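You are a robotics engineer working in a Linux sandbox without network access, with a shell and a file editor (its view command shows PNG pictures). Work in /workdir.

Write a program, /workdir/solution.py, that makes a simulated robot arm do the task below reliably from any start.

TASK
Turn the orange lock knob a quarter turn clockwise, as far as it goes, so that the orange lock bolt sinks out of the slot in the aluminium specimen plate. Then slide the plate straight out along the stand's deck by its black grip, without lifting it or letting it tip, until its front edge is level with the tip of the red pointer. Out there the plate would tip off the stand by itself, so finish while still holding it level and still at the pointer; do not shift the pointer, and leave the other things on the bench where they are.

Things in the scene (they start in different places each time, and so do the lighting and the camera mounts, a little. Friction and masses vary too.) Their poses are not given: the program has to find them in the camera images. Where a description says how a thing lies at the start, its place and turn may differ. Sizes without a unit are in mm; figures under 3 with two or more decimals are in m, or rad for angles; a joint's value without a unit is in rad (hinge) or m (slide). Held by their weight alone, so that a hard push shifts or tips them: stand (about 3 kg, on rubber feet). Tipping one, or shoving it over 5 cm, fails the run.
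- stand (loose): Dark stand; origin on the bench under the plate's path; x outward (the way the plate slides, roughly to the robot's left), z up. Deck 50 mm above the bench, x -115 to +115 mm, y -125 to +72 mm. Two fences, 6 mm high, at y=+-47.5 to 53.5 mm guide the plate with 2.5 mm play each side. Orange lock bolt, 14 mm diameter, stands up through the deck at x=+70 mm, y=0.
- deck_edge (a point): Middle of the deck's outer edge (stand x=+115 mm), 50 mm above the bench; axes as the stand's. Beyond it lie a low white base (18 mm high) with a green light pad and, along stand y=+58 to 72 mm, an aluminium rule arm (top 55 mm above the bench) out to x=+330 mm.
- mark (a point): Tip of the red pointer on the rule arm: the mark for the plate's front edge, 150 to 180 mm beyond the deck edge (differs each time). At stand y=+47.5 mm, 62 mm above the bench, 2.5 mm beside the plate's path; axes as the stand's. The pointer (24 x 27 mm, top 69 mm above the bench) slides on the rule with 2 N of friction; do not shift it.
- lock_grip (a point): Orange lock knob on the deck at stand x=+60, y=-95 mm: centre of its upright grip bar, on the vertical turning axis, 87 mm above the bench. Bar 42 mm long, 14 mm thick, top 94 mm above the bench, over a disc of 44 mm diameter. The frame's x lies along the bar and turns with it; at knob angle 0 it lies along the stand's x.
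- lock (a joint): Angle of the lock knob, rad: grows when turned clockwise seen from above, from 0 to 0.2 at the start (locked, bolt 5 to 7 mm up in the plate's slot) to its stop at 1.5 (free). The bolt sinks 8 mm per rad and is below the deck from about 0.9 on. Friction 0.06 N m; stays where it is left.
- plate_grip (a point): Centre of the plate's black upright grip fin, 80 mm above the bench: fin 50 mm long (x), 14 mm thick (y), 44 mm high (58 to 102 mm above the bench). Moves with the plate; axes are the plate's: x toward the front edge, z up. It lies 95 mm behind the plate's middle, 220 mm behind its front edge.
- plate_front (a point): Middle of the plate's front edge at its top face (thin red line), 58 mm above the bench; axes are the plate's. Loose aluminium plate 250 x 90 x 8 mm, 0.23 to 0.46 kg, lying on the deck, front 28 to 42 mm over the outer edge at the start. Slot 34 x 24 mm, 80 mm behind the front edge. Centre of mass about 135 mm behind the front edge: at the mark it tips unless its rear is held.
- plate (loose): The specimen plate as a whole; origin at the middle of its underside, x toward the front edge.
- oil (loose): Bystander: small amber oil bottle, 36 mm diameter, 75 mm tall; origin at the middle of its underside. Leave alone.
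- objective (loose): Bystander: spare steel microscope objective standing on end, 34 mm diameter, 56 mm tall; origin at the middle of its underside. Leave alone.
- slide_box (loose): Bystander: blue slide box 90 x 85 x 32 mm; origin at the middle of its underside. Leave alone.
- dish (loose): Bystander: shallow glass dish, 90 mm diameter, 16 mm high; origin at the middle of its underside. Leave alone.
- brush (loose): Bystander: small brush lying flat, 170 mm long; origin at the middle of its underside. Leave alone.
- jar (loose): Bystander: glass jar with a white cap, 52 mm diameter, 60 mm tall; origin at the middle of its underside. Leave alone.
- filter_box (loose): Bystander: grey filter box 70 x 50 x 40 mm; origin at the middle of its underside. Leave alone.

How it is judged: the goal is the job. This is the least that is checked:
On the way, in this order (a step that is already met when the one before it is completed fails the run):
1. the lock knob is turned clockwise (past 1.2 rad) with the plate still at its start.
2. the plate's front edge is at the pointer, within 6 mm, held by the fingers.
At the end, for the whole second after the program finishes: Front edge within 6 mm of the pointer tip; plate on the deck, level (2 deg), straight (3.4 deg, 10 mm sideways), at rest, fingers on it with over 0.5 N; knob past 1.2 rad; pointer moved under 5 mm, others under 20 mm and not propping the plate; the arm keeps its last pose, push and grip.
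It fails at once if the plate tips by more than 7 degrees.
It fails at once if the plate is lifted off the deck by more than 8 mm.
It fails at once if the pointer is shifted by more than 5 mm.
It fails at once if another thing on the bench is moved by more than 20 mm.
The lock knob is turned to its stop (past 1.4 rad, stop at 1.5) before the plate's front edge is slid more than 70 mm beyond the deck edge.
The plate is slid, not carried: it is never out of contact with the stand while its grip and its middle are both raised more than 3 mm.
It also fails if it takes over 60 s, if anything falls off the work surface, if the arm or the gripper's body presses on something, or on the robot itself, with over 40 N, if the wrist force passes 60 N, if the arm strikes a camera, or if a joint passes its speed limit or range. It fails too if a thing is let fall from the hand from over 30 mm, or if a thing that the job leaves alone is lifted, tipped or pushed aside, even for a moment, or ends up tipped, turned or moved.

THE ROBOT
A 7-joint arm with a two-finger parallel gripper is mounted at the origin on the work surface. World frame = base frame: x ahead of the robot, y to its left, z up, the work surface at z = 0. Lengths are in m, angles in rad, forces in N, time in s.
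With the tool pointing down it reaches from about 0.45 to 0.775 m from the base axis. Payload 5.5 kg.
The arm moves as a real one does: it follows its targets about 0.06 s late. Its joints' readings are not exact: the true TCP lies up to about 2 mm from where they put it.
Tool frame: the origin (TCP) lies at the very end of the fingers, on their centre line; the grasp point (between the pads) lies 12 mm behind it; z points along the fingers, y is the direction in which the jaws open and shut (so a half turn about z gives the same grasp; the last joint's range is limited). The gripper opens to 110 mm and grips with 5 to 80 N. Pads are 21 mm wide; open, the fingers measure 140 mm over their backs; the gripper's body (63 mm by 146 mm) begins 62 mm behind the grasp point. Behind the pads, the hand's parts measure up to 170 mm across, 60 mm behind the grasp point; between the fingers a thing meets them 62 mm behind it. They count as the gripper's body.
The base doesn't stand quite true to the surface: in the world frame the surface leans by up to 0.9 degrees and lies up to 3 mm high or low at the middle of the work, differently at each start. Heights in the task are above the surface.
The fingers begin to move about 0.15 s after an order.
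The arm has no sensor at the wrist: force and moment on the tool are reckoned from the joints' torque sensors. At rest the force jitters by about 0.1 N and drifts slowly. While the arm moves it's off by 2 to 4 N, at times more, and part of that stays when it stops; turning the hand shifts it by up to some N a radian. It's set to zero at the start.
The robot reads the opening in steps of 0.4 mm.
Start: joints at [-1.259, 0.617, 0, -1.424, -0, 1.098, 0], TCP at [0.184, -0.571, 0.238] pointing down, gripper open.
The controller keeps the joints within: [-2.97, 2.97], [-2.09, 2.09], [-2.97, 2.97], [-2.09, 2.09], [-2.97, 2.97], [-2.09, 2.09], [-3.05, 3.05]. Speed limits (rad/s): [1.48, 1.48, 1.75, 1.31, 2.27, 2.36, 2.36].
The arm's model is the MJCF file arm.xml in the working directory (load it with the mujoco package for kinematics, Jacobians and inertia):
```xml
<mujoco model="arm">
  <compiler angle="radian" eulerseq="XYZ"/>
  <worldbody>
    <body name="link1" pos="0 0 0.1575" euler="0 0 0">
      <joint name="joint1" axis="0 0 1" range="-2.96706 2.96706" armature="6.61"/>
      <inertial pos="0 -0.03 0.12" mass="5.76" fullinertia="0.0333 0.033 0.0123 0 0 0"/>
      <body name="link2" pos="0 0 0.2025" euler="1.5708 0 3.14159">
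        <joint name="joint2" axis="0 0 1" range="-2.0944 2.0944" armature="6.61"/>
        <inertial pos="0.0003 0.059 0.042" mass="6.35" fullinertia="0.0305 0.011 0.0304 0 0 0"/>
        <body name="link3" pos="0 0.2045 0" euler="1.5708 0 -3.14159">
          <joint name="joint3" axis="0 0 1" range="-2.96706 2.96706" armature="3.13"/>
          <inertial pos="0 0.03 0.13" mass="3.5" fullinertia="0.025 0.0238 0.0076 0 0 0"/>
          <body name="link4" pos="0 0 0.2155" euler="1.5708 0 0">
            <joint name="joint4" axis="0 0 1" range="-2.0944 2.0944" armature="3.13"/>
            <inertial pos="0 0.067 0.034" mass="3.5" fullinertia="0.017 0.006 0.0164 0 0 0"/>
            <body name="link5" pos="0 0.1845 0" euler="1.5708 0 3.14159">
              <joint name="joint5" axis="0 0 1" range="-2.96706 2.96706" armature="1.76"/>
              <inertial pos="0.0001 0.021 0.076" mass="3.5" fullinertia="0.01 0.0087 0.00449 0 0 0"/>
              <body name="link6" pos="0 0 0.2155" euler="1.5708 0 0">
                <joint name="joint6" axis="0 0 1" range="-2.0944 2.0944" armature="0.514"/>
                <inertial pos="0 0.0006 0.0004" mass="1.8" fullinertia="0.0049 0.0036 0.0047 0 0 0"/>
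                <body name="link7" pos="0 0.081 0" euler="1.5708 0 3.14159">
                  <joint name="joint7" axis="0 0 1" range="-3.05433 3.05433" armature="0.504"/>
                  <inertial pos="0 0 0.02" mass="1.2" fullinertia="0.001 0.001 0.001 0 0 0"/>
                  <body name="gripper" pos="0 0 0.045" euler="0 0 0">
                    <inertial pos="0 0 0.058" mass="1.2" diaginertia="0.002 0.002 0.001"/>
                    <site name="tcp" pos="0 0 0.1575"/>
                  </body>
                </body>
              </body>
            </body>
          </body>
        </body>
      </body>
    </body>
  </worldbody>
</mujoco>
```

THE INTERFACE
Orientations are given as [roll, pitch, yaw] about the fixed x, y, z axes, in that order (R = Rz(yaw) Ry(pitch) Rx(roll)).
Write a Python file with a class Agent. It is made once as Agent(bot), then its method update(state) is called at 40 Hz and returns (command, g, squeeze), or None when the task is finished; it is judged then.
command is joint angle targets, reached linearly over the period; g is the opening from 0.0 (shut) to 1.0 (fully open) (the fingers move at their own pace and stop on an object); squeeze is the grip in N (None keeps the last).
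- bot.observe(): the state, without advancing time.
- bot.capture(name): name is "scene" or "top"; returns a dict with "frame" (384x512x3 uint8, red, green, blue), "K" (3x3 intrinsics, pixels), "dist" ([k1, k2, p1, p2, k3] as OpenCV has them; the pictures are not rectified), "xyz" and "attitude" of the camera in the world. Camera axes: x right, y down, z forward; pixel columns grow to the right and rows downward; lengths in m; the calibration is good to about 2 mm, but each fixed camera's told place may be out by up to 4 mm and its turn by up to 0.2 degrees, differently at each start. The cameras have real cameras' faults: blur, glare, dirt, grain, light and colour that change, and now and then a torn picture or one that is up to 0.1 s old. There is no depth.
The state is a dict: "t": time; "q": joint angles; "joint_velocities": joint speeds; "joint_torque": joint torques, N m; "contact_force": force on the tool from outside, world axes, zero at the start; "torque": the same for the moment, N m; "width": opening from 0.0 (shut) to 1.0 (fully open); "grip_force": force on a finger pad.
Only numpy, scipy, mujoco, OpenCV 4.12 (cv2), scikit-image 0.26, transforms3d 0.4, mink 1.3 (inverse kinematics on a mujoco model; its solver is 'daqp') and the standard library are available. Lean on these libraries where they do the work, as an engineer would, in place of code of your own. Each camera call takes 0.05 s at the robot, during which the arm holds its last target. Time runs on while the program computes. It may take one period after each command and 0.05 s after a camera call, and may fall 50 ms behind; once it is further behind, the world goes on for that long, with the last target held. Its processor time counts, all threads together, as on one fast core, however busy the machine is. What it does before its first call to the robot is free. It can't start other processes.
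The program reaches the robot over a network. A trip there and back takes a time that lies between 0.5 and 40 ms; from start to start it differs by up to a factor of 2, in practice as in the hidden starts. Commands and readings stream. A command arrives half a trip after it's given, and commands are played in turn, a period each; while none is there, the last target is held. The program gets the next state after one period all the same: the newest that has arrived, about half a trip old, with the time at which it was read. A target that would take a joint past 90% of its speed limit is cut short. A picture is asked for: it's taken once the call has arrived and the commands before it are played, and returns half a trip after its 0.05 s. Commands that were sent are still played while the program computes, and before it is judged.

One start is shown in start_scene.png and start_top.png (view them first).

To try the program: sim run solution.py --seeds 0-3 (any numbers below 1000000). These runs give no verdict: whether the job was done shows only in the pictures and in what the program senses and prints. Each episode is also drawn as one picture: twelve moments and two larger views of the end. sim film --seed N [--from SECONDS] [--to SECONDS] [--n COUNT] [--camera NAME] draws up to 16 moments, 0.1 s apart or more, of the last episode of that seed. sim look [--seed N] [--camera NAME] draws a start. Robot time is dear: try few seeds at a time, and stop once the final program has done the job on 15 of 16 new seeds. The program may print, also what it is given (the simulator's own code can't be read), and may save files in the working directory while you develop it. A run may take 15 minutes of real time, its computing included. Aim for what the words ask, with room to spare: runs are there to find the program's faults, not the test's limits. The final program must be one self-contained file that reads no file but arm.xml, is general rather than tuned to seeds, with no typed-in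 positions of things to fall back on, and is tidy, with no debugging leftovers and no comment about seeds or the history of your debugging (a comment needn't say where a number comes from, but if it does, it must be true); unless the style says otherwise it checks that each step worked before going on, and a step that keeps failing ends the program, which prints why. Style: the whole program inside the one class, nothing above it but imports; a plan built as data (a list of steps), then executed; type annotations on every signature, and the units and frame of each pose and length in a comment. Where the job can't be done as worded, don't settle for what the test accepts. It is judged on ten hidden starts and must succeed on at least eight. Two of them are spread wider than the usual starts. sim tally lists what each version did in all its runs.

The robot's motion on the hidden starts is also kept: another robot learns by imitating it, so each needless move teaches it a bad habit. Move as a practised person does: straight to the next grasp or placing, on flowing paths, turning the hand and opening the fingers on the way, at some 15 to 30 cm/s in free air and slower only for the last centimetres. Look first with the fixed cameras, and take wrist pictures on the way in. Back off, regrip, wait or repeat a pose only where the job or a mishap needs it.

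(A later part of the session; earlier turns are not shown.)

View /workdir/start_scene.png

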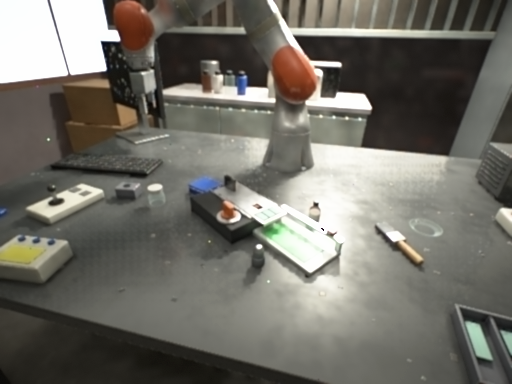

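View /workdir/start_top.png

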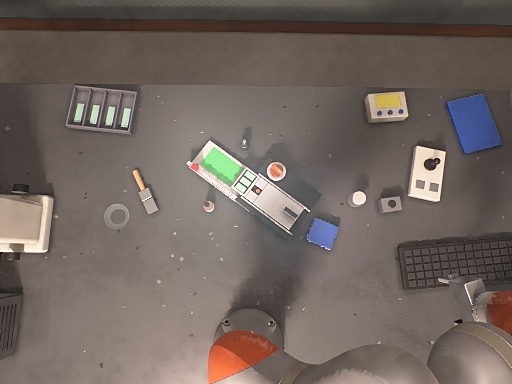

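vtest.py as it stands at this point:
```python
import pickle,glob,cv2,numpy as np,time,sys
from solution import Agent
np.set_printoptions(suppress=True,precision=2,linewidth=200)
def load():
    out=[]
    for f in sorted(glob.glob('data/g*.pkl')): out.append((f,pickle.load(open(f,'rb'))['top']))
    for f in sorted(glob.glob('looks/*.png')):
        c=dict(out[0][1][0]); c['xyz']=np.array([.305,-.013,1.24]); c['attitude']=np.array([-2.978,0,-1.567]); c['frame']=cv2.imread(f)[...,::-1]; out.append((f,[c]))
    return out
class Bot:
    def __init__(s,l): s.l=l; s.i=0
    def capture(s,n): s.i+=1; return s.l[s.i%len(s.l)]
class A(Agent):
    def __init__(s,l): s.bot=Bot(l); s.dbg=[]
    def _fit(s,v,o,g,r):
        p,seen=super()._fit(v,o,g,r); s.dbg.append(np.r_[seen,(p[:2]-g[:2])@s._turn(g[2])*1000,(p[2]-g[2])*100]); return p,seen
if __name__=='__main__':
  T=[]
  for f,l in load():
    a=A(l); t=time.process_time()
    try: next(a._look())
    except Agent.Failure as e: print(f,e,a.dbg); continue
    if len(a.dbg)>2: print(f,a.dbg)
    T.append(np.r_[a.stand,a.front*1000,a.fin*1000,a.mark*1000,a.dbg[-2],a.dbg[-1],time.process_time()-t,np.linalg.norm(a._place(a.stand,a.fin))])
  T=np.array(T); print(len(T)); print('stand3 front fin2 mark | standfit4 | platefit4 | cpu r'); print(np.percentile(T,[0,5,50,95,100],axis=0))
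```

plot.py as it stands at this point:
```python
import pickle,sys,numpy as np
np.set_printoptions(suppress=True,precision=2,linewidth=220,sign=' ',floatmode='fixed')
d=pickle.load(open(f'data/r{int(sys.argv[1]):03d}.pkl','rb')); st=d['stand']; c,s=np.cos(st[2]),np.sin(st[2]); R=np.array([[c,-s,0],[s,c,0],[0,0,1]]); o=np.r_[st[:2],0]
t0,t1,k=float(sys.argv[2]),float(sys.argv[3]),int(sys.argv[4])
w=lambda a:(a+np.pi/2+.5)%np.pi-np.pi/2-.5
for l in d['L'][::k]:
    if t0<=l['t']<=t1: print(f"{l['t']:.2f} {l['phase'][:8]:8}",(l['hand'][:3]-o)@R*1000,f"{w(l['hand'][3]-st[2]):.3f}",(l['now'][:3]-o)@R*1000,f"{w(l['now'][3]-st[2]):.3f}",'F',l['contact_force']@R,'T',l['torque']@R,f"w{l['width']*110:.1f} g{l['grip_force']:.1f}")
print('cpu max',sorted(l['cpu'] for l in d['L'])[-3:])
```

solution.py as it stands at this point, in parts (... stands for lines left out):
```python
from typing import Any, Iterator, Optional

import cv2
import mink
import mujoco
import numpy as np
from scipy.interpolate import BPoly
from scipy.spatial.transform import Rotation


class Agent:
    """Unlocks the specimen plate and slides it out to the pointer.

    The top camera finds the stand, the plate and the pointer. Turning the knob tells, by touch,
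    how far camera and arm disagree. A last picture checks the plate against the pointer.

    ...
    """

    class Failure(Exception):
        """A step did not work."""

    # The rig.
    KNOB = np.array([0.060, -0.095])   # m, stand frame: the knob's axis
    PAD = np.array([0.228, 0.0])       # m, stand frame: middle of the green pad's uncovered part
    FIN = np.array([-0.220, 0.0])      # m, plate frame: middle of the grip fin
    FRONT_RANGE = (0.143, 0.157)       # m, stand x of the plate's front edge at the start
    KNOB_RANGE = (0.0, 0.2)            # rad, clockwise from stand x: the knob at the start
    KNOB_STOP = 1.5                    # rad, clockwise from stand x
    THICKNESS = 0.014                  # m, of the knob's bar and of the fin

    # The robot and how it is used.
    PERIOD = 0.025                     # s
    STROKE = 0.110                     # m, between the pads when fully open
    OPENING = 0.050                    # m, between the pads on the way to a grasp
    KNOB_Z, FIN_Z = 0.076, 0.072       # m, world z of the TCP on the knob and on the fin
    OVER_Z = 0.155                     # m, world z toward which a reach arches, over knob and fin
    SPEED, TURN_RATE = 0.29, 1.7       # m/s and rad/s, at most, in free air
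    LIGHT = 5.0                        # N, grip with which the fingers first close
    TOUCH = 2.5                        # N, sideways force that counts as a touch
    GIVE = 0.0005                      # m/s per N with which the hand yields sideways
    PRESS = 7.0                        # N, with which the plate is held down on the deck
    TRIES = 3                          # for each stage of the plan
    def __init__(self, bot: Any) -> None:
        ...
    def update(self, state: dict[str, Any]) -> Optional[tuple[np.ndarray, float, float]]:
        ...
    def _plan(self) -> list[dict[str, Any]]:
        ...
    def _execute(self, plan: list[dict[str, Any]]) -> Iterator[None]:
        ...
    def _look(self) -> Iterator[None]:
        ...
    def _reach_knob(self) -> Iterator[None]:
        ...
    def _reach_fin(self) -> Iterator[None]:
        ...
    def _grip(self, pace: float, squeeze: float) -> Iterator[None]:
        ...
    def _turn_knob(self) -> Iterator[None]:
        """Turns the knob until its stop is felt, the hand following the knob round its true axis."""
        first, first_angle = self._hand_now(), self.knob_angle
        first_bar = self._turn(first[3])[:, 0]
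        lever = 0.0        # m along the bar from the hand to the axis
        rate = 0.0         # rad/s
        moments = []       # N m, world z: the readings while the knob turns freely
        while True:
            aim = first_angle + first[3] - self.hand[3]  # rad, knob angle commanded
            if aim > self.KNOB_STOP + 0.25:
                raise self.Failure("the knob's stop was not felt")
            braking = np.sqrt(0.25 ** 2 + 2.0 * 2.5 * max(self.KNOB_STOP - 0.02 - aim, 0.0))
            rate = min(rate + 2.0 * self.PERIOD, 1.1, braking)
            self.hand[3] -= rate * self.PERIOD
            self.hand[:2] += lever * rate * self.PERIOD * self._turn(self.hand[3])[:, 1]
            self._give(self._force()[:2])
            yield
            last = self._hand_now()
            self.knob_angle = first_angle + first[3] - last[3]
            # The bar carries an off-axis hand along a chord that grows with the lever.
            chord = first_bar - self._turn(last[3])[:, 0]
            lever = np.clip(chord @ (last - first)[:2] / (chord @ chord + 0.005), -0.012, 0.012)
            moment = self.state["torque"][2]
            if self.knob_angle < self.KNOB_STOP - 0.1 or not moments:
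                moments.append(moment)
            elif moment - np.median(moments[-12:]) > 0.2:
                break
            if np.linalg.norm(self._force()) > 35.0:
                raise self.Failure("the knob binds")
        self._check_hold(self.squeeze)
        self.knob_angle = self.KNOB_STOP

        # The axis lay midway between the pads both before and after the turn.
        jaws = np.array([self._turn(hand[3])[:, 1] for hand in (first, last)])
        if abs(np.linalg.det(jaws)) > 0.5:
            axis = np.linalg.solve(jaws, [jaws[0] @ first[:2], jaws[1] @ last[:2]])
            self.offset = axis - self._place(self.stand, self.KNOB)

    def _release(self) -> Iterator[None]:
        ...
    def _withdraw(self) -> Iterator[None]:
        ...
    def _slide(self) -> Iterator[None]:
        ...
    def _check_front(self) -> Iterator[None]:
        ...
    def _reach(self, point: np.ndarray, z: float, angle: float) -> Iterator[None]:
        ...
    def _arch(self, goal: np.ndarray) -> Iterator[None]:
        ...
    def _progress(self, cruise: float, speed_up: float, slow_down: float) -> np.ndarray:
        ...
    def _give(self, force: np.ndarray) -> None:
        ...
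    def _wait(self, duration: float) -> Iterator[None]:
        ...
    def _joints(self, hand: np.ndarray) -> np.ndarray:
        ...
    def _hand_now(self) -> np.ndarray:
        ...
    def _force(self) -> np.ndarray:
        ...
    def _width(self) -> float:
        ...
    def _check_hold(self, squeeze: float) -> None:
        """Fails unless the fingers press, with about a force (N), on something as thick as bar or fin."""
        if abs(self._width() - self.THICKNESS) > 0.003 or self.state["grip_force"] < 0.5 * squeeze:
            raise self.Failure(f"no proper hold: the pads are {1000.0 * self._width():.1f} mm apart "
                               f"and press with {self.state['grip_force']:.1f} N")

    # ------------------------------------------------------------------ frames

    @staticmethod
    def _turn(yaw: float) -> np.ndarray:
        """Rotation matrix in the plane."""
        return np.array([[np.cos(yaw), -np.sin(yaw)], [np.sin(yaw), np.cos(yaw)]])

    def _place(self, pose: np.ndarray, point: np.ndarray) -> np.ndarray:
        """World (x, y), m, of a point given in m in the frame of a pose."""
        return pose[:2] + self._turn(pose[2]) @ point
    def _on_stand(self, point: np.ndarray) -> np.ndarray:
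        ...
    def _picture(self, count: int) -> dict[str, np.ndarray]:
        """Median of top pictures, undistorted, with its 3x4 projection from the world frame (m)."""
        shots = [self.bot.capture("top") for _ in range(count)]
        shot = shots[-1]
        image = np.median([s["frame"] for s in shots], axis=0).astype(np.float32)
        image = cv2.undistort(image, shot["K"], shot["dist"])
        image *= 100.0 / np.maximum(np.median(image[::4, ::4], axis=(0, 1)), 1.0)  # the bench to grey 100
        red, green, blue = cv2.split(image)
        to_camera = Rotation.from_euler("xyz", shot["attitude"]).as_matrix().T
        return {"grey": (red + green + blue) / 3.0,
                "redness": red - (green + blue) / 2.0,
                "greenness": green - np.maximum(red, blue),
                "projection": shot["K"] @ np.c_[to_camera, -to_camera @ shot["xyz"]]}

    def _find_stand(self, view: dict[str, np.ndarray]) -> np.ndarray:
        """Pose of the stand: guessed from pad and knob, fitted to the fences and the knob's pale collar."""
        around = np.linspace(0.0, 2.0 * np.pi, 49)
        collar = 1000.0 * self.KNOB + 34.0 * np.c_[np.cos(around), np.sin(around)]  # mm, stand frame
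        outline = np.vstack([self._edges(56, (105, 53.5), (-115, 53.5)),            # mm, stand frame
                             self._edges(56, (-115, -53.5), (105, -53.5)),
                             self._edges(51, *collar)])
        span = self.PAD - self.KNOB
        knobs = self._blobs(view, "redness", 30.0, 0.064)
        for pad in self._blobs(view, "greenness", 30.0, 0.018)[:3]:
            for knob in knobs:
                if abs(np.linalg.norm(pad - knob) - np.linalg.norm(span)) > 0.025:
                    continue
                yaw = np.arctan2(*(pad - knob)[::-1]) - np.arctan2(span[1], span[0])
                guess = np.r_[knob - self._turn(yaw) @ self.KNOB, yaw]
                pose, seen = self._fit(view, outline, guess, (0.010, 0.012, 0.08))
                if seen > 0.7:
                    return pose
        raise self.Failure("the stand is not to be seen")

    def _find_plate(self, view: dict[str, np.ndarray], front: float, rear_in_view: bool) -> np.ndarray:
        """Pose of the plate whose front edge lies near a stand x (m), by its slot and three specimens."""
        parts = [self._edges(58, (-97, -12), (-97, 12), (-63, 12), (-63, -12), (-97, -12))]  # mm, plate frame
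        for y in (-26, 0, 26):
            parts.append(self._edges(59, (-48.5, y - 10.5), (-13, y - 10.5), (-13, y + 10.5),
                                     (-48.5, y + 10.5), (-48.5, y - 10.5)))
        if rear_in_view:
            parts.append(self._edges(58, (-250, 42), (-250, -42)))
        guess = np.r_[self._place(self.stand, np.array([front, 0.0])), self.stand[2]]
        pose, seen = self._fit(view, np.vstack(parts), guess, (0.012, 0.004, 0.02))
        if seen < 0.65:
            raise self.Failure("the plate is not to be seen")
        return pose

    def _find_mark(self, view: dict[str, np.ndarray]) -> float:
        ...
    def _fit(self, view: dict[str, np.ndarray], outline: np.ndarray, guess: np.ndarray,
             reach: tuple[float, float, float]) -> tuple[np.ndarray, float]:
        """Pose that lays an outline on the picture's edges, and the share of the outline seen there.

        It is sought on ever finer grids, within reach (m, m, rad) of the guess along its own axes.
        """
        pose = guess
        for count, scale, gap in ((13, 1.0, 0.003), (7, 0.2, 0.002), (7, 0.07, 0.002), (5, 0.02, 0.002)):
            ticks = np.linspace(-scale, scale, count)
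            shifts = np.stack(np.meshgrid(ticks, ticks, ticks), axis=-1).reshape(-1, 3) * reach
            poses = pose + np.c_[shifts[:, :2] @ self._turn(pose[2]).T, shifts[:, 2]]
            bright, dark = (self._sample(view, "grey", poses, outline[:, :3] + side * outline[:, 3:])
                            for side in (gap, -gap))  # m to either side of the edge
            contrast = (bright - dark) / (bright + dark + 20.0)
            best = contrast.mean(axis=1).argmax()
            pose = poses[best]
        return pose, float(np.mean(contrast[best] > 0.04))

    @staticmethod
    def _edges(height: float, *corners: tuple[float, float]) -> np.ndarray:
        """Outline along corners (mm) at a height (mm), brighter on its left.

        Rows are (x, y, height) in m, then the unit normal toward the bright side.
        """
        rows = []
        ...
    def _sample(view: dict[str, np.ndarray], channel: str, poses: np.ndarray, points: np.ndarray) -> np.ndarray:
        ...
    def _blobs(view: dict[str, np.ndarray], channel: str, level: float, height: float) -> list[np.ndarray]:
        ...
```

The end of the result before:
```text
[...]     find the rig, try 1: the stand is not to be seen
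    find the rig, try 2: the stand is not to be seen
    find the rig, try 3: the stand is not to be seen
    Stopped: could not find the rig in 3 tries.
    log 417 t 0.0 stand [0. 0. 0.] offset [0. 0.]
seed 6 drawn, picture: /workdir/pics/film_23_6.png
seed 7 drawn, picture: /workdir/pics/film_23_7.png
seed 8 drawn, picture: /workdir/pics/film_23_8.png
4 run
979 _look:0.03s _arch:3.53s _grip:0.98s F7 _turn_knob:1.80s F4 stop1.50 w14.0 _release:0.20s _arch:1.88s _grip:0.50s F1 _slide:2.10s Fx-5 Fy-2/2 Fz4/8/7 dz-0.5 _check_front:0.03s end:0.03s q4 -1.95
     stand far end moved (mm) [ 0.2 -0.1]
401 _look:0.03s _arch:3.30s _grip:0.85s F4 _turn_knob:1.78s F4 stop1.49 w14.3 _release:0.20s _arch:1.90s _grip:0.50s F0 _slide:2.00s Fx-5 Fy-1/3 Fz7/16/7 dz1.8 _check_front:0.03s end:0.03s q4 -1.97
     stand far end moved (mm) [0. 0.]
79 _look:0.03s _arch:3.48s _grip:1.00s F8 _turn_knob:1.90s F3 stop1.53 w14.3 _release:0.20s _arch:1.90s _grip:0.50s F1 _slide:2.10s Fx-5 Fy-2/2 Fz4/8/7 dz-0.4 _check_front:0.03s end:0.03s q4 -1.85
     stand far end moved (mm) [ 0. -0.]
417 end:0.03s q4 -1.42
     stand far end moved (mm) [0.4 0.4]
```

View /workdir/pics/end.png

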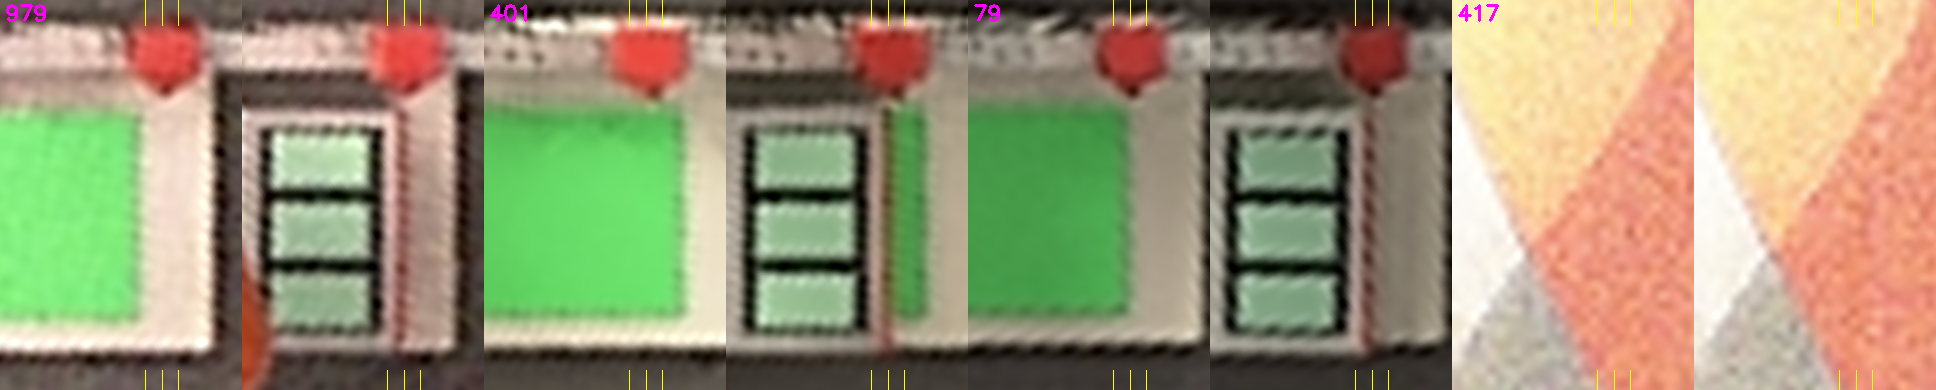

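```bash
cd /workdir; python - <<'E'
import pickle,numpy as np,cv2
from vtest import *
d=pickle.load(open('data/r417.pkl','rb')); l=[c for n,c in d['shots']][:5]
a=A(l); v=a._picture(5)
print(a._blobs(v,'redness',30,.064),a._blobs(v,'greenness',30,.018))
try: next(a._look())
except Exception as e: print(e,a.dbg)
im=np.median([c['frame'] for c in l],0).astype(np.uint8)
g=lambda x:cv2.cvtColor(np.clip(x,0,255).astype(np.uint8),cv2.COLOR_GRAY2RGB)
cv2.imwrite('pics/k.png',cv2.resize(np.vstack([np.hstack([im,g(v['grey'])]),np.hstack([g(v['redness']*2+50),g(v['greenness']*2+50)])]),None,fx=1.8,fy=1.8)[...,::-1])
d=pickle.load(open('data/r345.pkl','rb')); S=[c for n,c in d['shots']]
for i in (0,5,10):
    a=A(S[i:i+5]); next(a._look()); print(a.stand,a.dbg)
T=[l['t'] for l in d['L'] if l['phase']=='_turn_knob']; print(T[0],T[-1])
import os; os.system(f'python plot.py 345 {T[0]-.2} {T[-1]+.4} 2')
E
```

View /workdir/pics/k.png

```text
14.89 _grip    [ 59.82 -96.30  76.00] -0.100 [ 59.55 -96.57  76.09] -0.100 F [-5.59 -7.98  0.85] T [-2.19  1.04 -0.59] w14.0 g5.0
14.94 _grip    [ 59.81 -96.41  76.00] -0.100 [ 59.55 -96.64  76.06] -0.100 F [-6.17 -6.18  2.50] T [-1.88  1.21 -0.68] w14.0 g5.0
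14.99 _grip    [ 59.80 -96.48  76.00] -0.100 [ 59.56 -96.68  76.05] -0.100 F [-6.22 -5.00  3.39] T [-1.65  1.22 -0.67] w14.0 g5.0
15.04 _turn_kn [ 59.75 -96.51  76.00] -0.101 [ 59.55 -96.70  76.05] -0.100 F [-6.68 -2.88  4.49] T [-1.21  1.31 -0.68] w14.0 g15.0
15.09 _turn_kn [ 59.66 -96.53  76.00] -0.107 [ 59.54 -96.69  76.04] -0.100 F [-6.24 -3.52  4.33] T [-1.26  1.25 -0.65] w14.0 g15.0
15.14 _turn_kn [ 59.59 -96.55  76.00] -0.118 [ 59.51 -96.69  76.04] -0.103 F [-5.69 -3.35  3.87] T [-1.17  1.19 -0.68] w14.0 g15.0
15.19 _turn_kn [ 59.54 -96.55  76.00] -0.135 [ 59.49 -96.69  76.04] -0.110 F [-4.70 -2.35  3.60] T [-0.90  0.97 -0.59] w14.0 g15.0
15.24 _turn_kn [ 59.50 -96.53  76.00] -0.156 [ 59.48 -96.69  76.05] -0.123 F [-4.33 -1.83  3.34] T [-0.72  0.94 -0.60] w14.0 g15.0
15.29 _turn_kn [ 59.49 -96.51  76.00] -0.182 [ 59.48 -96.67  76.05] -0.140 F [-3.38 -2.34  2.37] T [-0.73  0.76 -0.55] w14.0 g15.0
15.34 _turn_kn [ 59.50 -96.51  76.00] -0.213 [ 59.48 -96.63  76.04] -0.163 F [-2.29 -3.41  0.71] T [-0.77  0.64 -0.51] w14.0 g15.0
15.39 _turn_kn [ 59.52 -96.50  76.00] -0.250 [ 59.49 -96.60  76.04] -0.190 F [-2.74 -2.63 -0.07] T [-0.38  0.84 -0.56] w14.0 g15.0
15.44 _turn_kn [ 59.54 -96.46  76.00] -0.291 [ 59.52 -96.55  76.04] -0.222 F [-2.02 -1.91  0.70] T [-0.27  0.59 -0.41] w14.0 g15.0
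15.49 _turn_kn [ 59.56 -96.37  76.00] -0.337 [ 59.55 -96.49  76.04] -0.260 F [-3.11 -1.01  1.86] T [-0.22  0.86 -0.61] w14.0 g15.0
15.54 _turn_kn [ 59.59 -96.28  76.00] -0.388 [ 59.61 -96.40  76.03] -0.302 F [-2.79 -1.86  1.72] T [-0.46  0.81 -0.65] w14.0 g15.0
15.59 _turn_kn [ 59.65 -96.19  76.00] -0.443 [ 59.63 -96.31  76.04] -0.350 F [-1.15 -1.16  1.34] T [-0.16  0.33 -0.34] w14.0 g15.0
15.64 _turn_kn [ 59.73 -96.06  76.00] -0.498 [ 59.67 -96.22  76.03] -0.402 F [-1.77 -1.25  1.63] T [-0.23  0.51 -0.45] w14.0 g15.0
15.69 _turn_kn [ 59.77 -95.97  76.00] -0.553 [ 59.73 -96.11  76.03] -0.457 F [-3.51 -1.89  1.99] T [-0.47  1.03 -0.75] w14.0 g15.0
15.74 _turn_kn [ 59.83 -95.85  76.00] -0.608 [ 59.78 -96.01  76.04] -0.512 F [-2.71 -1.12  2.28] T [-0.33  0.76 -0.55] w14.0 g15.0
15.79 _turn_kn [ 59.92 -95.74  76.00] -0.663 [ 59.83 -95.92  76.04] -0.567 F [-1.02 -1.21  1.75] T [-0.22  0.25 -0.21] w14.0 g15.0
15.84 _turn_kn [ 60.03 -95.62  76.00] -0.718 [ 59.90 -95.82  76.04] -0.622 F [-0.92 -0.50  1.46] T [ 0.08  0.21 -0.15] w14.0 g15.0
15.89 _turn_kn [ 60.12 -95.49  76.00] -0.773 [ 59.98 -95.72  76.04] -0.677 F [-2.71 -0.48  2.22] T [-0.07  0.71 -0.43] w14.0 g15.0
15.94 _turn_kn [ 60.18 -95.37  76.00] -0.828 [ 60.06 -95.63  76.05] -0.732 F [-3.39 -0.83  1.31] T [ 0.04  0.89 -0.50] w14.0 g15.0
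15.99 _turn_kn [ 60.26 -95.31  76.00] -0.883 [ 60.13 -95.54  76.05] -0.787 F [-2.90 -2.80  1.53] T [-0.62  0.77 -0.37] w14.0 g15.0
16.04 _turn_kn [ 60.34 -95.25  76.00] -0.938 [ 60.20 -95.46  76.05] -0.842 F [-2.54 -2.75  0.51] T [-0.36  0.64 -0.32] w14.0 g15.0
16.09 _turn_kn [ 60.44 -95.17  76.00] -0.993 [ 60.28 -95.40  76.06] -0.897 F [-2.38 -2.02  2.19] T [-0.50  0.69 -0.32] w14.0 g15.0
16.14 _turn_kn [ 60.53 -95.12  76.00] -1.048 [ 60.37 -95.33  76.06] -0.952 F [-3.87 -2.91  1.00] T [-0.54  1.06 -0.51] w14.0 g15.0
16.19 _turn_kn [ 60.63 -95.10  76.00] -1.103 [ 60.47 -95.27  76.06] -1.007 F [-2.18 -3.38  0.76] T [-0.65  0.49 -0.09] w14.0 g15.0
16.24 _turn_kn [ 60.76 -95.08  76.00] -1.158 [ 60.55 -95.22  76.06] -1.062 F [-1.98 -4.38 -1.08] T [-0.59  0.27  0.04] w14.0 g15.0
16.29 _turn_kn [ 60.88 -95.03  76.00] -1.213 [ 60.65 -95.17  76.06] -1.117 F [-1.76 -1.87  1.49] T [-0.26  0.39 -0.04] w14.0 g15.0
16.34 _turn_kn [ 60.98 -95.00  76.00] -1.268 [ 60.76 -95.13  76.05] -1.172 F [-3.41 -3.32  0.87] T [-0.57  0.73 -0.08] w14.0 g15.0
16.39 _turn_kn [ 61.07 -94.97  76.00] -1.320 [ 60.85 -95.08  76.05] -1.227 F [-3.20 -2.72  1.56] T [-0.52  0.75 -0.05] w14.0 g15.0
16.44 _turn_kn [ 61.16 -94.95  76.00] -1.365 [ 60.95 -95.05  76.06] -1.281 F [-2.28 -3.03  2.40] T [-0.74  0.52  0.18] w14.0 g15.0
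16.49 _turn_kn [ 61.25 -94.97  76.00] -1.403 [ 61.04 -95.03  76.05] -1.331 F [-3.04 -3.46  2.03] T [-0.84  0.76  0.12] w14.0 g15.0
16.54 _turn_kn [ 61.31 -94.98  76.00] -1.435 [ 61.13 -95.02  76.05] -1.374 F [-2.29 -3.32  2.59] T [-0.87  0.57  0.30] w14.0 g15.0
16.59 _release [ 61.36 -94.96  76.00] -1.448 [ 61.20 -95.01  76.05] -1.411 F [-0.55 -1.27  2.86] T [-0.28  0.06  0.30] w14.0 g15.0
16.64 _release [ 61.36 -94.96  76.00] -1.448 [ 61.26 -95.01  76.05] -1.439 F [-1.00 -1.08  3.75] T [-0.32  0.31  0.18] w14.0 g15.0
16.69 _release [ 61.36 -94.96  76.00] -1.448 [ 61.28 -95.01  76.05] -1.448 F [-1.34 -0.24  3.22] T [-0.01  0.33  0.04] w14.0 g15.0
16.74 _release [ 61.36 -94.96  76.00] -1.448 [ 61.28 -95.01  76.05] -1.448 F [-1.36 -0.26  3.17] T [-0.02  0.33  0.04] w14.0 g15.0
16.79 _arch    [ 61.36 -94.96  76.01] -1.448 [ 61.30 -95.01  76.03] -1.448 F [ 0.03 -0.14  1.21] T [-0.17  0.23 -0.03] w18.5 g0.0
16.84 _arch    [ 61.36 -94.96  76.48] -1.448 [ 61.35 -94.97  76.01] -1.448 F [-0.35  0.36  1.55] T [-0.12  0.36 -0.11] w33.6 g0.0
16.89 _arch    [ 61.35 -94.96  78.19] -1.448 [ 61.35 -94.95  76.10] -1.448 F [-0.44  0.26  0.93] T [-0.13  0.36 -0.09] w44.1 g0.0
16.94 _arch    [ 61.34 -94.94  81.83] -1.448 [ 61.32 -94.89  76.81] -1.448 F [-0.20  0.38  0.10] T [-0.13  0.29 -0.07] w47.9 g0.0
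cpu max [0.06442474500000006, 0.066199275, 0.07109312299999998]
[array([0.03, 0.  ]), array([ 0.15, -0.82]), array([0.49, 0.24])] [array([0.51, 0.18])]
the stand is not to be seen []
[ 0.46 -0.07  0.96] [array([ 1.  , -0.2 , -1.04, -0.72]), array([ 0.94, -2.28,  0.31,  0.46])]
[ 0.46 -0.07  0.96] [array([ 1.  , -0.1 , -1.08, -0.64]), array([ 0.94, -2.44,  0.3 ,  0.89])]
[ 0.46 -0.07  0.96] [array([ 1.  ,  1.64,  2.28, -1.76]), array([ 0.94, -2.44,  0.49,  1.3 ])]
15.0417 16.5667
```

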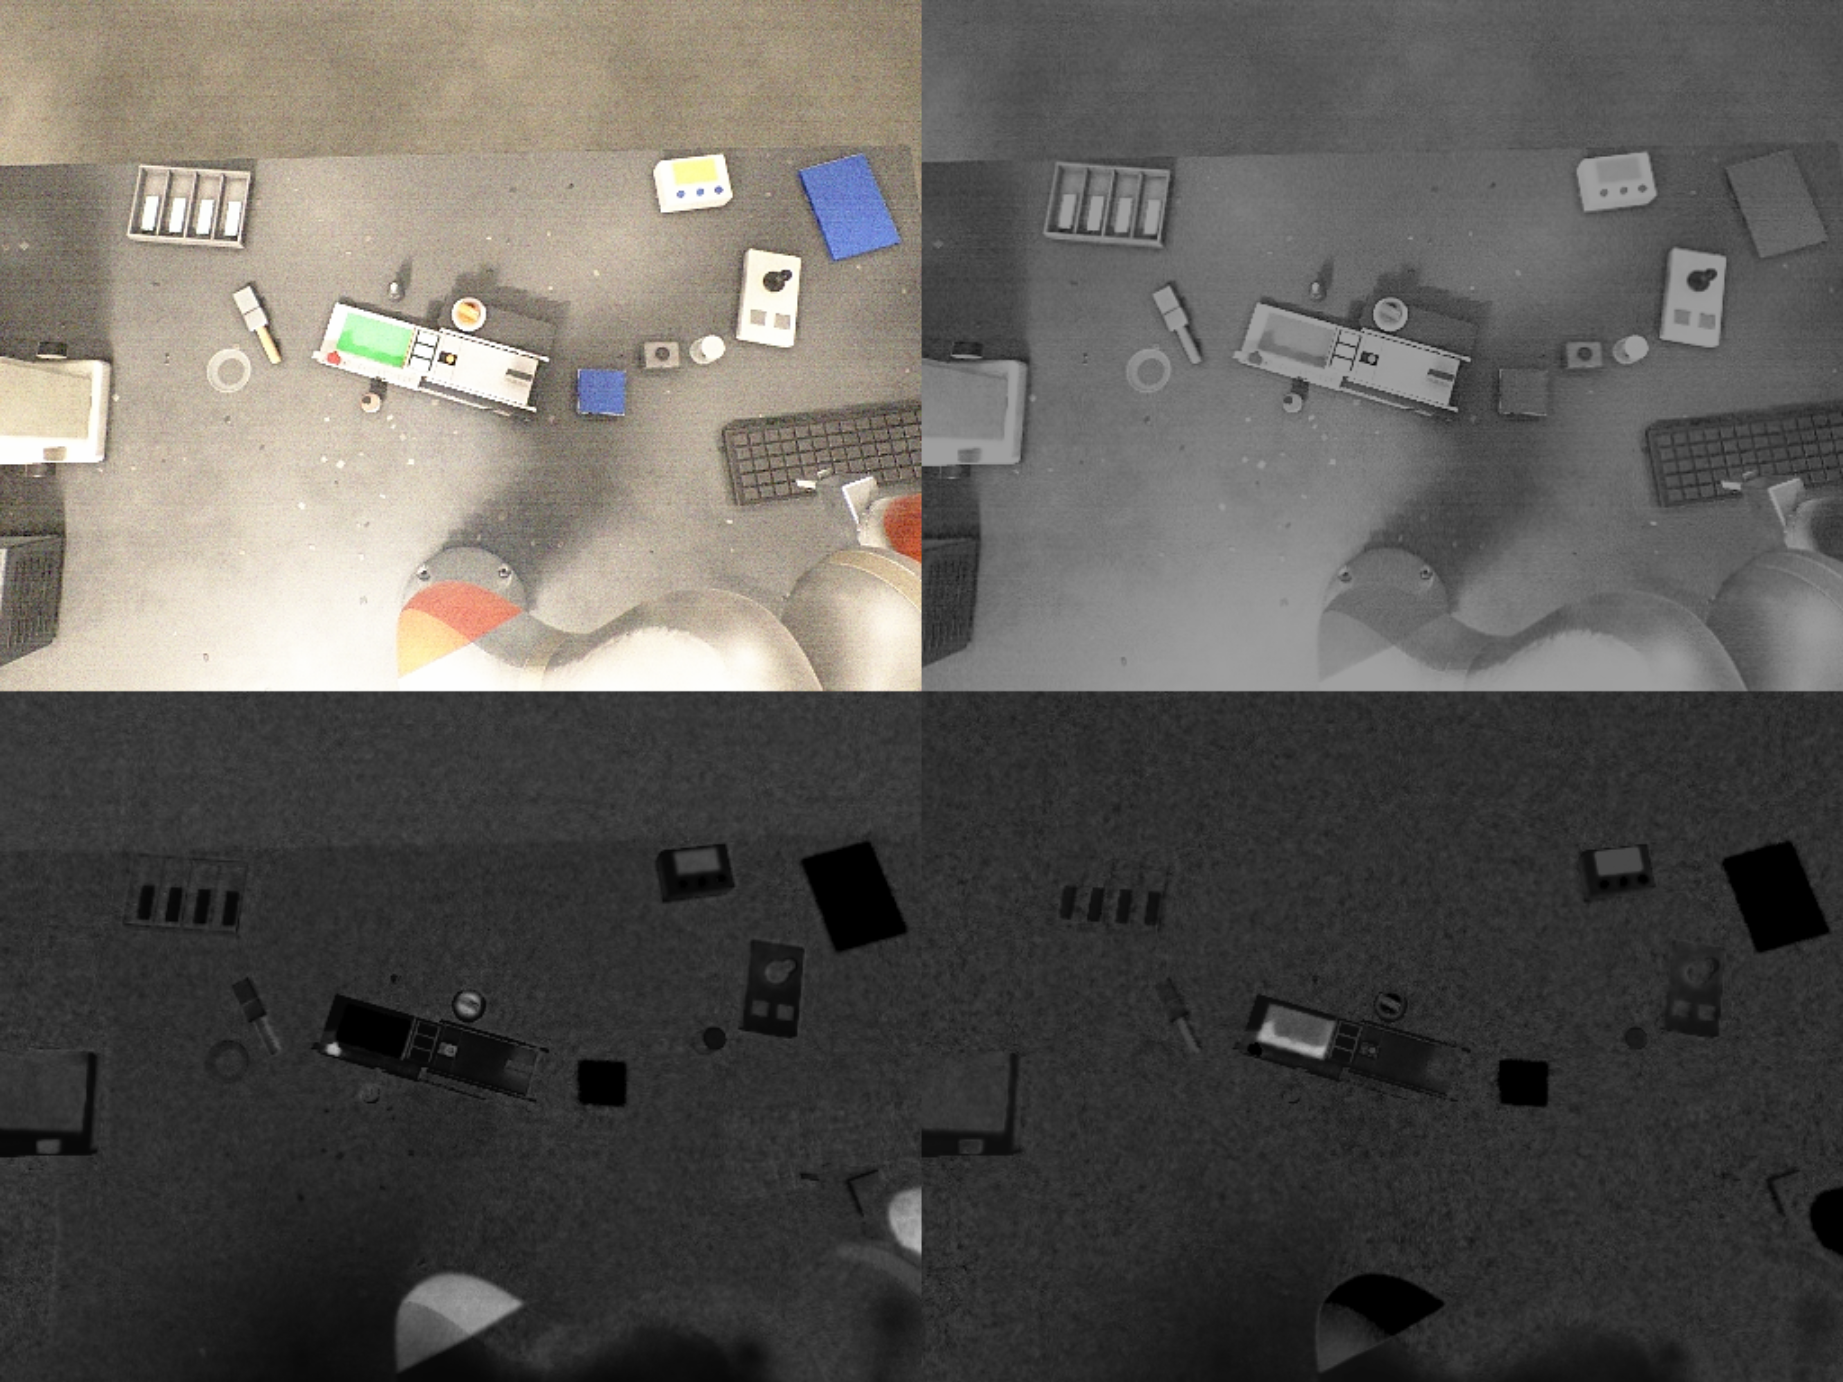

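```bash
cd /workdir; python - <<'E'
s=open('solution.py').read()
# stand by shape
a=s.index('    def _find_stand'); b=s.index('    def _find_plate')
s=s[:a]+'''    def _find_stand(self, view: dict[str, np.ndarray]) -> np.ndarray:
        """Pose of the stand: its bright outline, swung round the knob's collar until it fits."""
        around = np.linspace(0.0, 2.0 * np.pi, 49)
        collar = 1000.0 * (self.KNOB + self.COLLAR * np.c_[np.cos(around), np.sin(around)])
        outline = np.vstack([self._edges(51, *collar),                       # mm, stand frame
                             self._edges(56, (105, 53.5), (-115, 53.5)),     # the fences' outer sides
                             self._edges(56, (-115, -53.5), (105, -53.5))])
        outline[:, :2] -= self.KNOB
        for centre in self._collars(view):
            pose, seen = self._fit(view, outline, np.r_[centre, 0.0], (0.002, 0.002, np.pi))
            if seen > 0.75:
                return np.r_[self._place(pose, -self.KNOB), pose[2]]
        raise self.Failure("the stand is not to be seen")

    def _collars(self, view: dict[str, np.ndarray]) -> list[np.ndarray]:
        """World (x, y), m, of the spots most like the knob's pale collar on the dark deck; best first."""
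        step = 0.002                                                       # m per cell
        xs, ys = np.arange(0.2, 0.9, step), np.arange(-0.7, 0.7, step)     # m, world frame: before the arm
        bench = self._sample(view, "grey", np.c_[xs, 0.0 * xs, 0.0 * xs],
                             np.c_[0.0 * ys, ys, np.full_like(ys, 0.051)])
        beyond = step * np.hypot(*np.mgrid[-21:22, -21:22]) - self.COLLAR  # m outside the collar's rim
        inner, outer = (np.abs(beyond + side) < 0.003 for side in (0.003, -0.003))
        likeness = cv2.filter2D(np.log(bench + 10.0), -1, inner / inner.sum() - outer / outer.sum())
        return [np.array([xs[i], ys[j]]) for i, j in peak_local_max(likeness, min_distance=10, num_peaks=6)]

'''+s[b:]
s=s[:s.index('    @staticmethod\n    def _blobs')].rstrip()+'\n'
s=s.replace('''                "greenness": green - np.maximum(red, blue),\n''','')
s=s.replace("    PAD = np.array([0.228, 0.0])       # m, stand frame: middle of the green pad's uncovered part\n","    COLLAR = 0.034                     # m, radius of the pale collar round the knob\n")
s=s.replace("import Rotation\n","import Rotation\nfrom skimage.feature import peak_local_max\n")
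a=s.index("        pose = guess\n"); b=s.index("        return pose, float(np.mean")
s=s[:a]+'''        pose, spans = guess, np.array(reach)
        steps = np.array([0.002, 0.002, 0.015])  # m, m, rad
        for gap in (0.003, 0.002, 0.002, 0.002):  # m to either side of an edge
            ticks = [step * np.arange(-count, count + 1) for step, count in zip(steps, np.round(spans / steps))]
            shifts = np.stack(np.meshgrid(*ticks), axis=-1).reshape(-1, 3)
            poses = pose + np.c_[shifts[:, :2] @ self._turn(pose[2]).T, shifts[:, 2]]
            bright, dark = (self._sample(view, "grey", poses, outline[:, :3] + side * outline[:, 3:])
                            for side in (gap, -gap))
            contrast = (bright - dark) / (bright + dark + 20.0)
            best = contrast.mean(axis=1).argmax()
            pose, spans, steps = poses[best], steps, steps / 3.0
'''+s[b:]
s=s.replace("(0.012, 0.004, 0.02)","(0.012, 0.004, 0.015)")
# stop by the jaws
s=s.replace("        moments = []       # N m, world z: the readings while the knob turns freely\n","        snug = np.inf      # m, the narrowest the jaws have been on the bar\n")
a=s.index('            moment = self.state["torque"][2]'); b=s.index('            if np.linalg.norm(self._force()) > 35')
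s=s[:a]+'''            # At the stop the bar stays behind and pries the jaws apart.
            snug = min(snug, self._width())
            if self.knob_angle > self.KNOB_STOP - 0.03 and self._width() > snug + 0.0006:
                break
'''+s[b:]
s=s.replace("max(self.KNOB_STOP - 0.02 - aim, 0.0)","max(self.KNOB_STOP + 0.03 - aim, 0.0)")
s=s.replace('''            if np.linalg.norm(self._force()) > 35.0:''','''            if np.linalg.norm(self._force()) > 35.0 or self._width() > snug + 0.004:''')
open('solution.py','w').write(s)
E
cat > vtest2.py <<'E'
from vtest import *
import vtest
L=load()+[(f,[c for n,c in pickle.load(open(f,'rb'))['shots']][:3]) for f in sorted(glob.glob('data/r*.pkl'))]
rng=np.random.default_rng(0)
augs={'none':lambda f:f,'bright':lambda f:f*1.7,'verybright':lambda f:f*2.2,'haze':lambda f:f*.55+110,'dim':lambda f:f*.35+rng.normal(0,5,f.shape),'blur':lambda f:cv2.GaussianBlur(f,(0,0),1.0)}
ref={}
for name,aug in augs.items():
    T=[];bad=[]
    for f,l in L:
        l=[dict(c,frame=np.clip(aug(c['frame'].astype(np.float32)),0,255).astype(np.uint8)) for c in (l*5)[:5]]
        a=A(l); t=time.process_time()
        try: next(a._look())
        except Agent.Failure as e: bad.append((f,str(e),[round(x[0],2) for x in a.dbg])); continue
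        r=np.r_[a._place(a.stand,a.KNOB)*1000,np.degrees(a.stand[2]),(a.mark-a.front)*1000,a.fin[1]*1000]
        ref.setdefault(f,r)
        T.append(np.r_[r-ref[f],len(a.dbg)-1,a.dbg[-2][0],a.dbg[-1][0],time.process_time()-t,r[2]])
        if name=='none':
            v=a._picture(5); C=a._collars(v); a.dbg=[]; a._collars=lambda v:C[1:]
            try: a._find_stand(v); print('false positive',f)
            except Agent.Failure: ref.setdefault('fp',[]).append(max(x[0] for x in a.dbg))
    print(name,len(T),'bad',bad); print(np.percentile(T,[0,50,100],axis=0))
print('best wrong candidate',max(ref['fp']))
E
python vtest2.py
```

```text
none 99 bad []
[[ 0.    0.    0.    0.    0.    1.    0.77  0.76  0.08 45.9 ]
 [ 0.    0.    0.    0.    0.    1.    1.    0.97  0.09 62.36]
 [ 0.    0.    0.    0.    0.    1.    1.    1.    0.12 80.66]]
bright 95 bad [('looks/s114.png', 'the stand is not to be seen', [np.float64(0.73), np.float64(0.33), np.float64(0.38), np.float64(0.48), np.float64(0.42), np.float64(0.44)]), ('looks/s116.png', 'the stand is not to be seen', [np.float64(0.65), np.float64(0.29), np.float64(0.34), np.float64(0.28), np.float64(0.44), np.float64(0.14)]), ('looks/s119.png', 'the stand is not to be seen', [np.float64(0.63), np.float64(0.47), np.float64(0.34), np.float64(0.23), np.float64(0.32), np.float64(0.27)]), ('looks/s142.png', 'the pointer is not to be seen', [np.float64(0.82), np.float64(0.87)])]
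[[-0.31 -0.95 -0.35 -2.98 -1.9   1.    0.83  0.74  0.08 45.84]
 [ 0.07  0.    0.   -0.22 -0.05  1.    1.    0.9   0.09 62.17]
 [ 0.89  0.37  0.19  3.17  1.85  1.    1.    1.    0.1  80.76]]
verybright 80 bad [('data/g03.pkl', 'the pointer is not to be seen', [np.float64(1.0), np.float64(0.86)]), ('looks/s105.png', 'the pointer is not to be seen', [np.float64(0.93), np.float64(0.77)]), ('looks/s108.png', 'the plate is not to be seen', [np.float64(0.28), np.float64(0.59), np.float64(0.39), np.float64(0.22), np.float64(0.27), np.float64(0.82), np.float64(0.5)]), ('looks/s109.png', 'the pointer is not to be seen', [np.float64(0.96), np.float64(0.84)]), ('looks/s114.png', 'the stand is not to be seen', [np.float64(0.68), np.float64(0.3), np.float64(0.35), np.float64(0.47), np.float64(0.42), np.float64(0.4)]), ('looks/s116.png', 'the stand is not to be seen', [np.float64(0.48), np.float64(0.29), np.float64(0.16), np.float64(0.26), np.float64(0.42), np.float64(0.49)]), ('looks/s118.png', 'the pointer is not to be seen', [np.float64(0.88), np.float64(0.87)]), ('looks/s119.png', 'the stand is not to be seen', [np.float64(0.6), np.float64(0.32), np.float64(0.24), np.float64(0.29), np.float64(0.44), np.float64(0.25)]), ('looks/s131.png', 'the pointer is not to be seen', [np.float64(0.99), np.float64(0.92)]), ('looks/s132.png', 'the pointer is not to be seen', [np.float64(0.96), np.float64(0.74)]), ('looks/s134.png', 'the pointer is not to be seen', [np.float64(0.35), np.float64(0.92), np.float64(0.8)]), ('looks/s141.png', 'the pointer is not to be seen', [np.float64(0.97), np.float64(0.88)]), ('looks/s142.png', 'the stand is not to be seen', [np.float64(0.71), np.float64(0.41), np.float64(0.34), np.float64(0.38), np.float64(0.27), np.float64(0.4)]), ('looks/s168.png', 'the pointer is not to be seen', [np.float64(0.92), np.float64(0.79)]), ('looks/s170.png', 'the pointer is not to be seen', [np.float64(1.0), np.float64(0.89)]), ('data/r345.pkl', 'the pointer is not to be seen',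 [np.float64(1.0), np.float64(0.86)]), ('data/r417.pkl', 'the pointer is not to be seen', [np.float64(0.81), np.float64(0.73)]), ('data/r661.pkl', 'the pointer is not to be seen', [np.float64(1.0), np.float64(0.86)]), ('data/r900.pkl', 'the pointer is not to be seen', [np.float64(1.0), np.float64(0.86)])]
[[-0.29 -1.3  -0.38 -2.71 -3.69  1.    0.81  0.72  0.08 45.52]
 [ 0.07  0.    0.   -0.16 -0.11  1.    1.    0.88  0.09 60.56]
 [ 0.87  0.54  0.41  8.77  1.36  1.    1.    0.98  0.11 80.72]]
haze 98 bad [('looks/s116.png', 'the stand is not to be seen', [np.float64(0.75), np.float64(0.28), np.float64(0.14), np.float64(0.17), np.float64(0.21), np.float64(0.25)])]
[[-0.61 -0.3  -0.19 -0.41 -3.02  1.    0.76  0.72  0.08 45.77]
 [ 0.    0.    0.   -0.    0.06  1.    1.    0.92  0.09 62.36]
 [ 0.23  0.47  0.38  0.74  2.89  1.    1.    1.    0.11 80.66]]
dim 99 bad []
[[-0.23 -0.16 -0.13 -0.75 -1.34  1.    0.77  0.78  0.1  45.84]
 [ 0.    0.    0.   -0.02  0.    1.    1.    0.98  0.11 62.36]
 [ 0.23  0.22  0.19  0.54  3.67  1.    1.    1.    0.12 80.66]]
blur 99 bad []
[[-0.62 -1.41 -1.27 -0.96 -3.3   1.    0.87  0.78  0.08 45.61]
 [ 0.04 -0.09 -0.06  0.    0.1   1.    1.    0.89  0.09 62.33]
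 [ 1.51  0.68  0.45  0.74  3.66  1.    1.    0.98  0.11 80.56]]
best wrong candidate 0.6095890410958904
```

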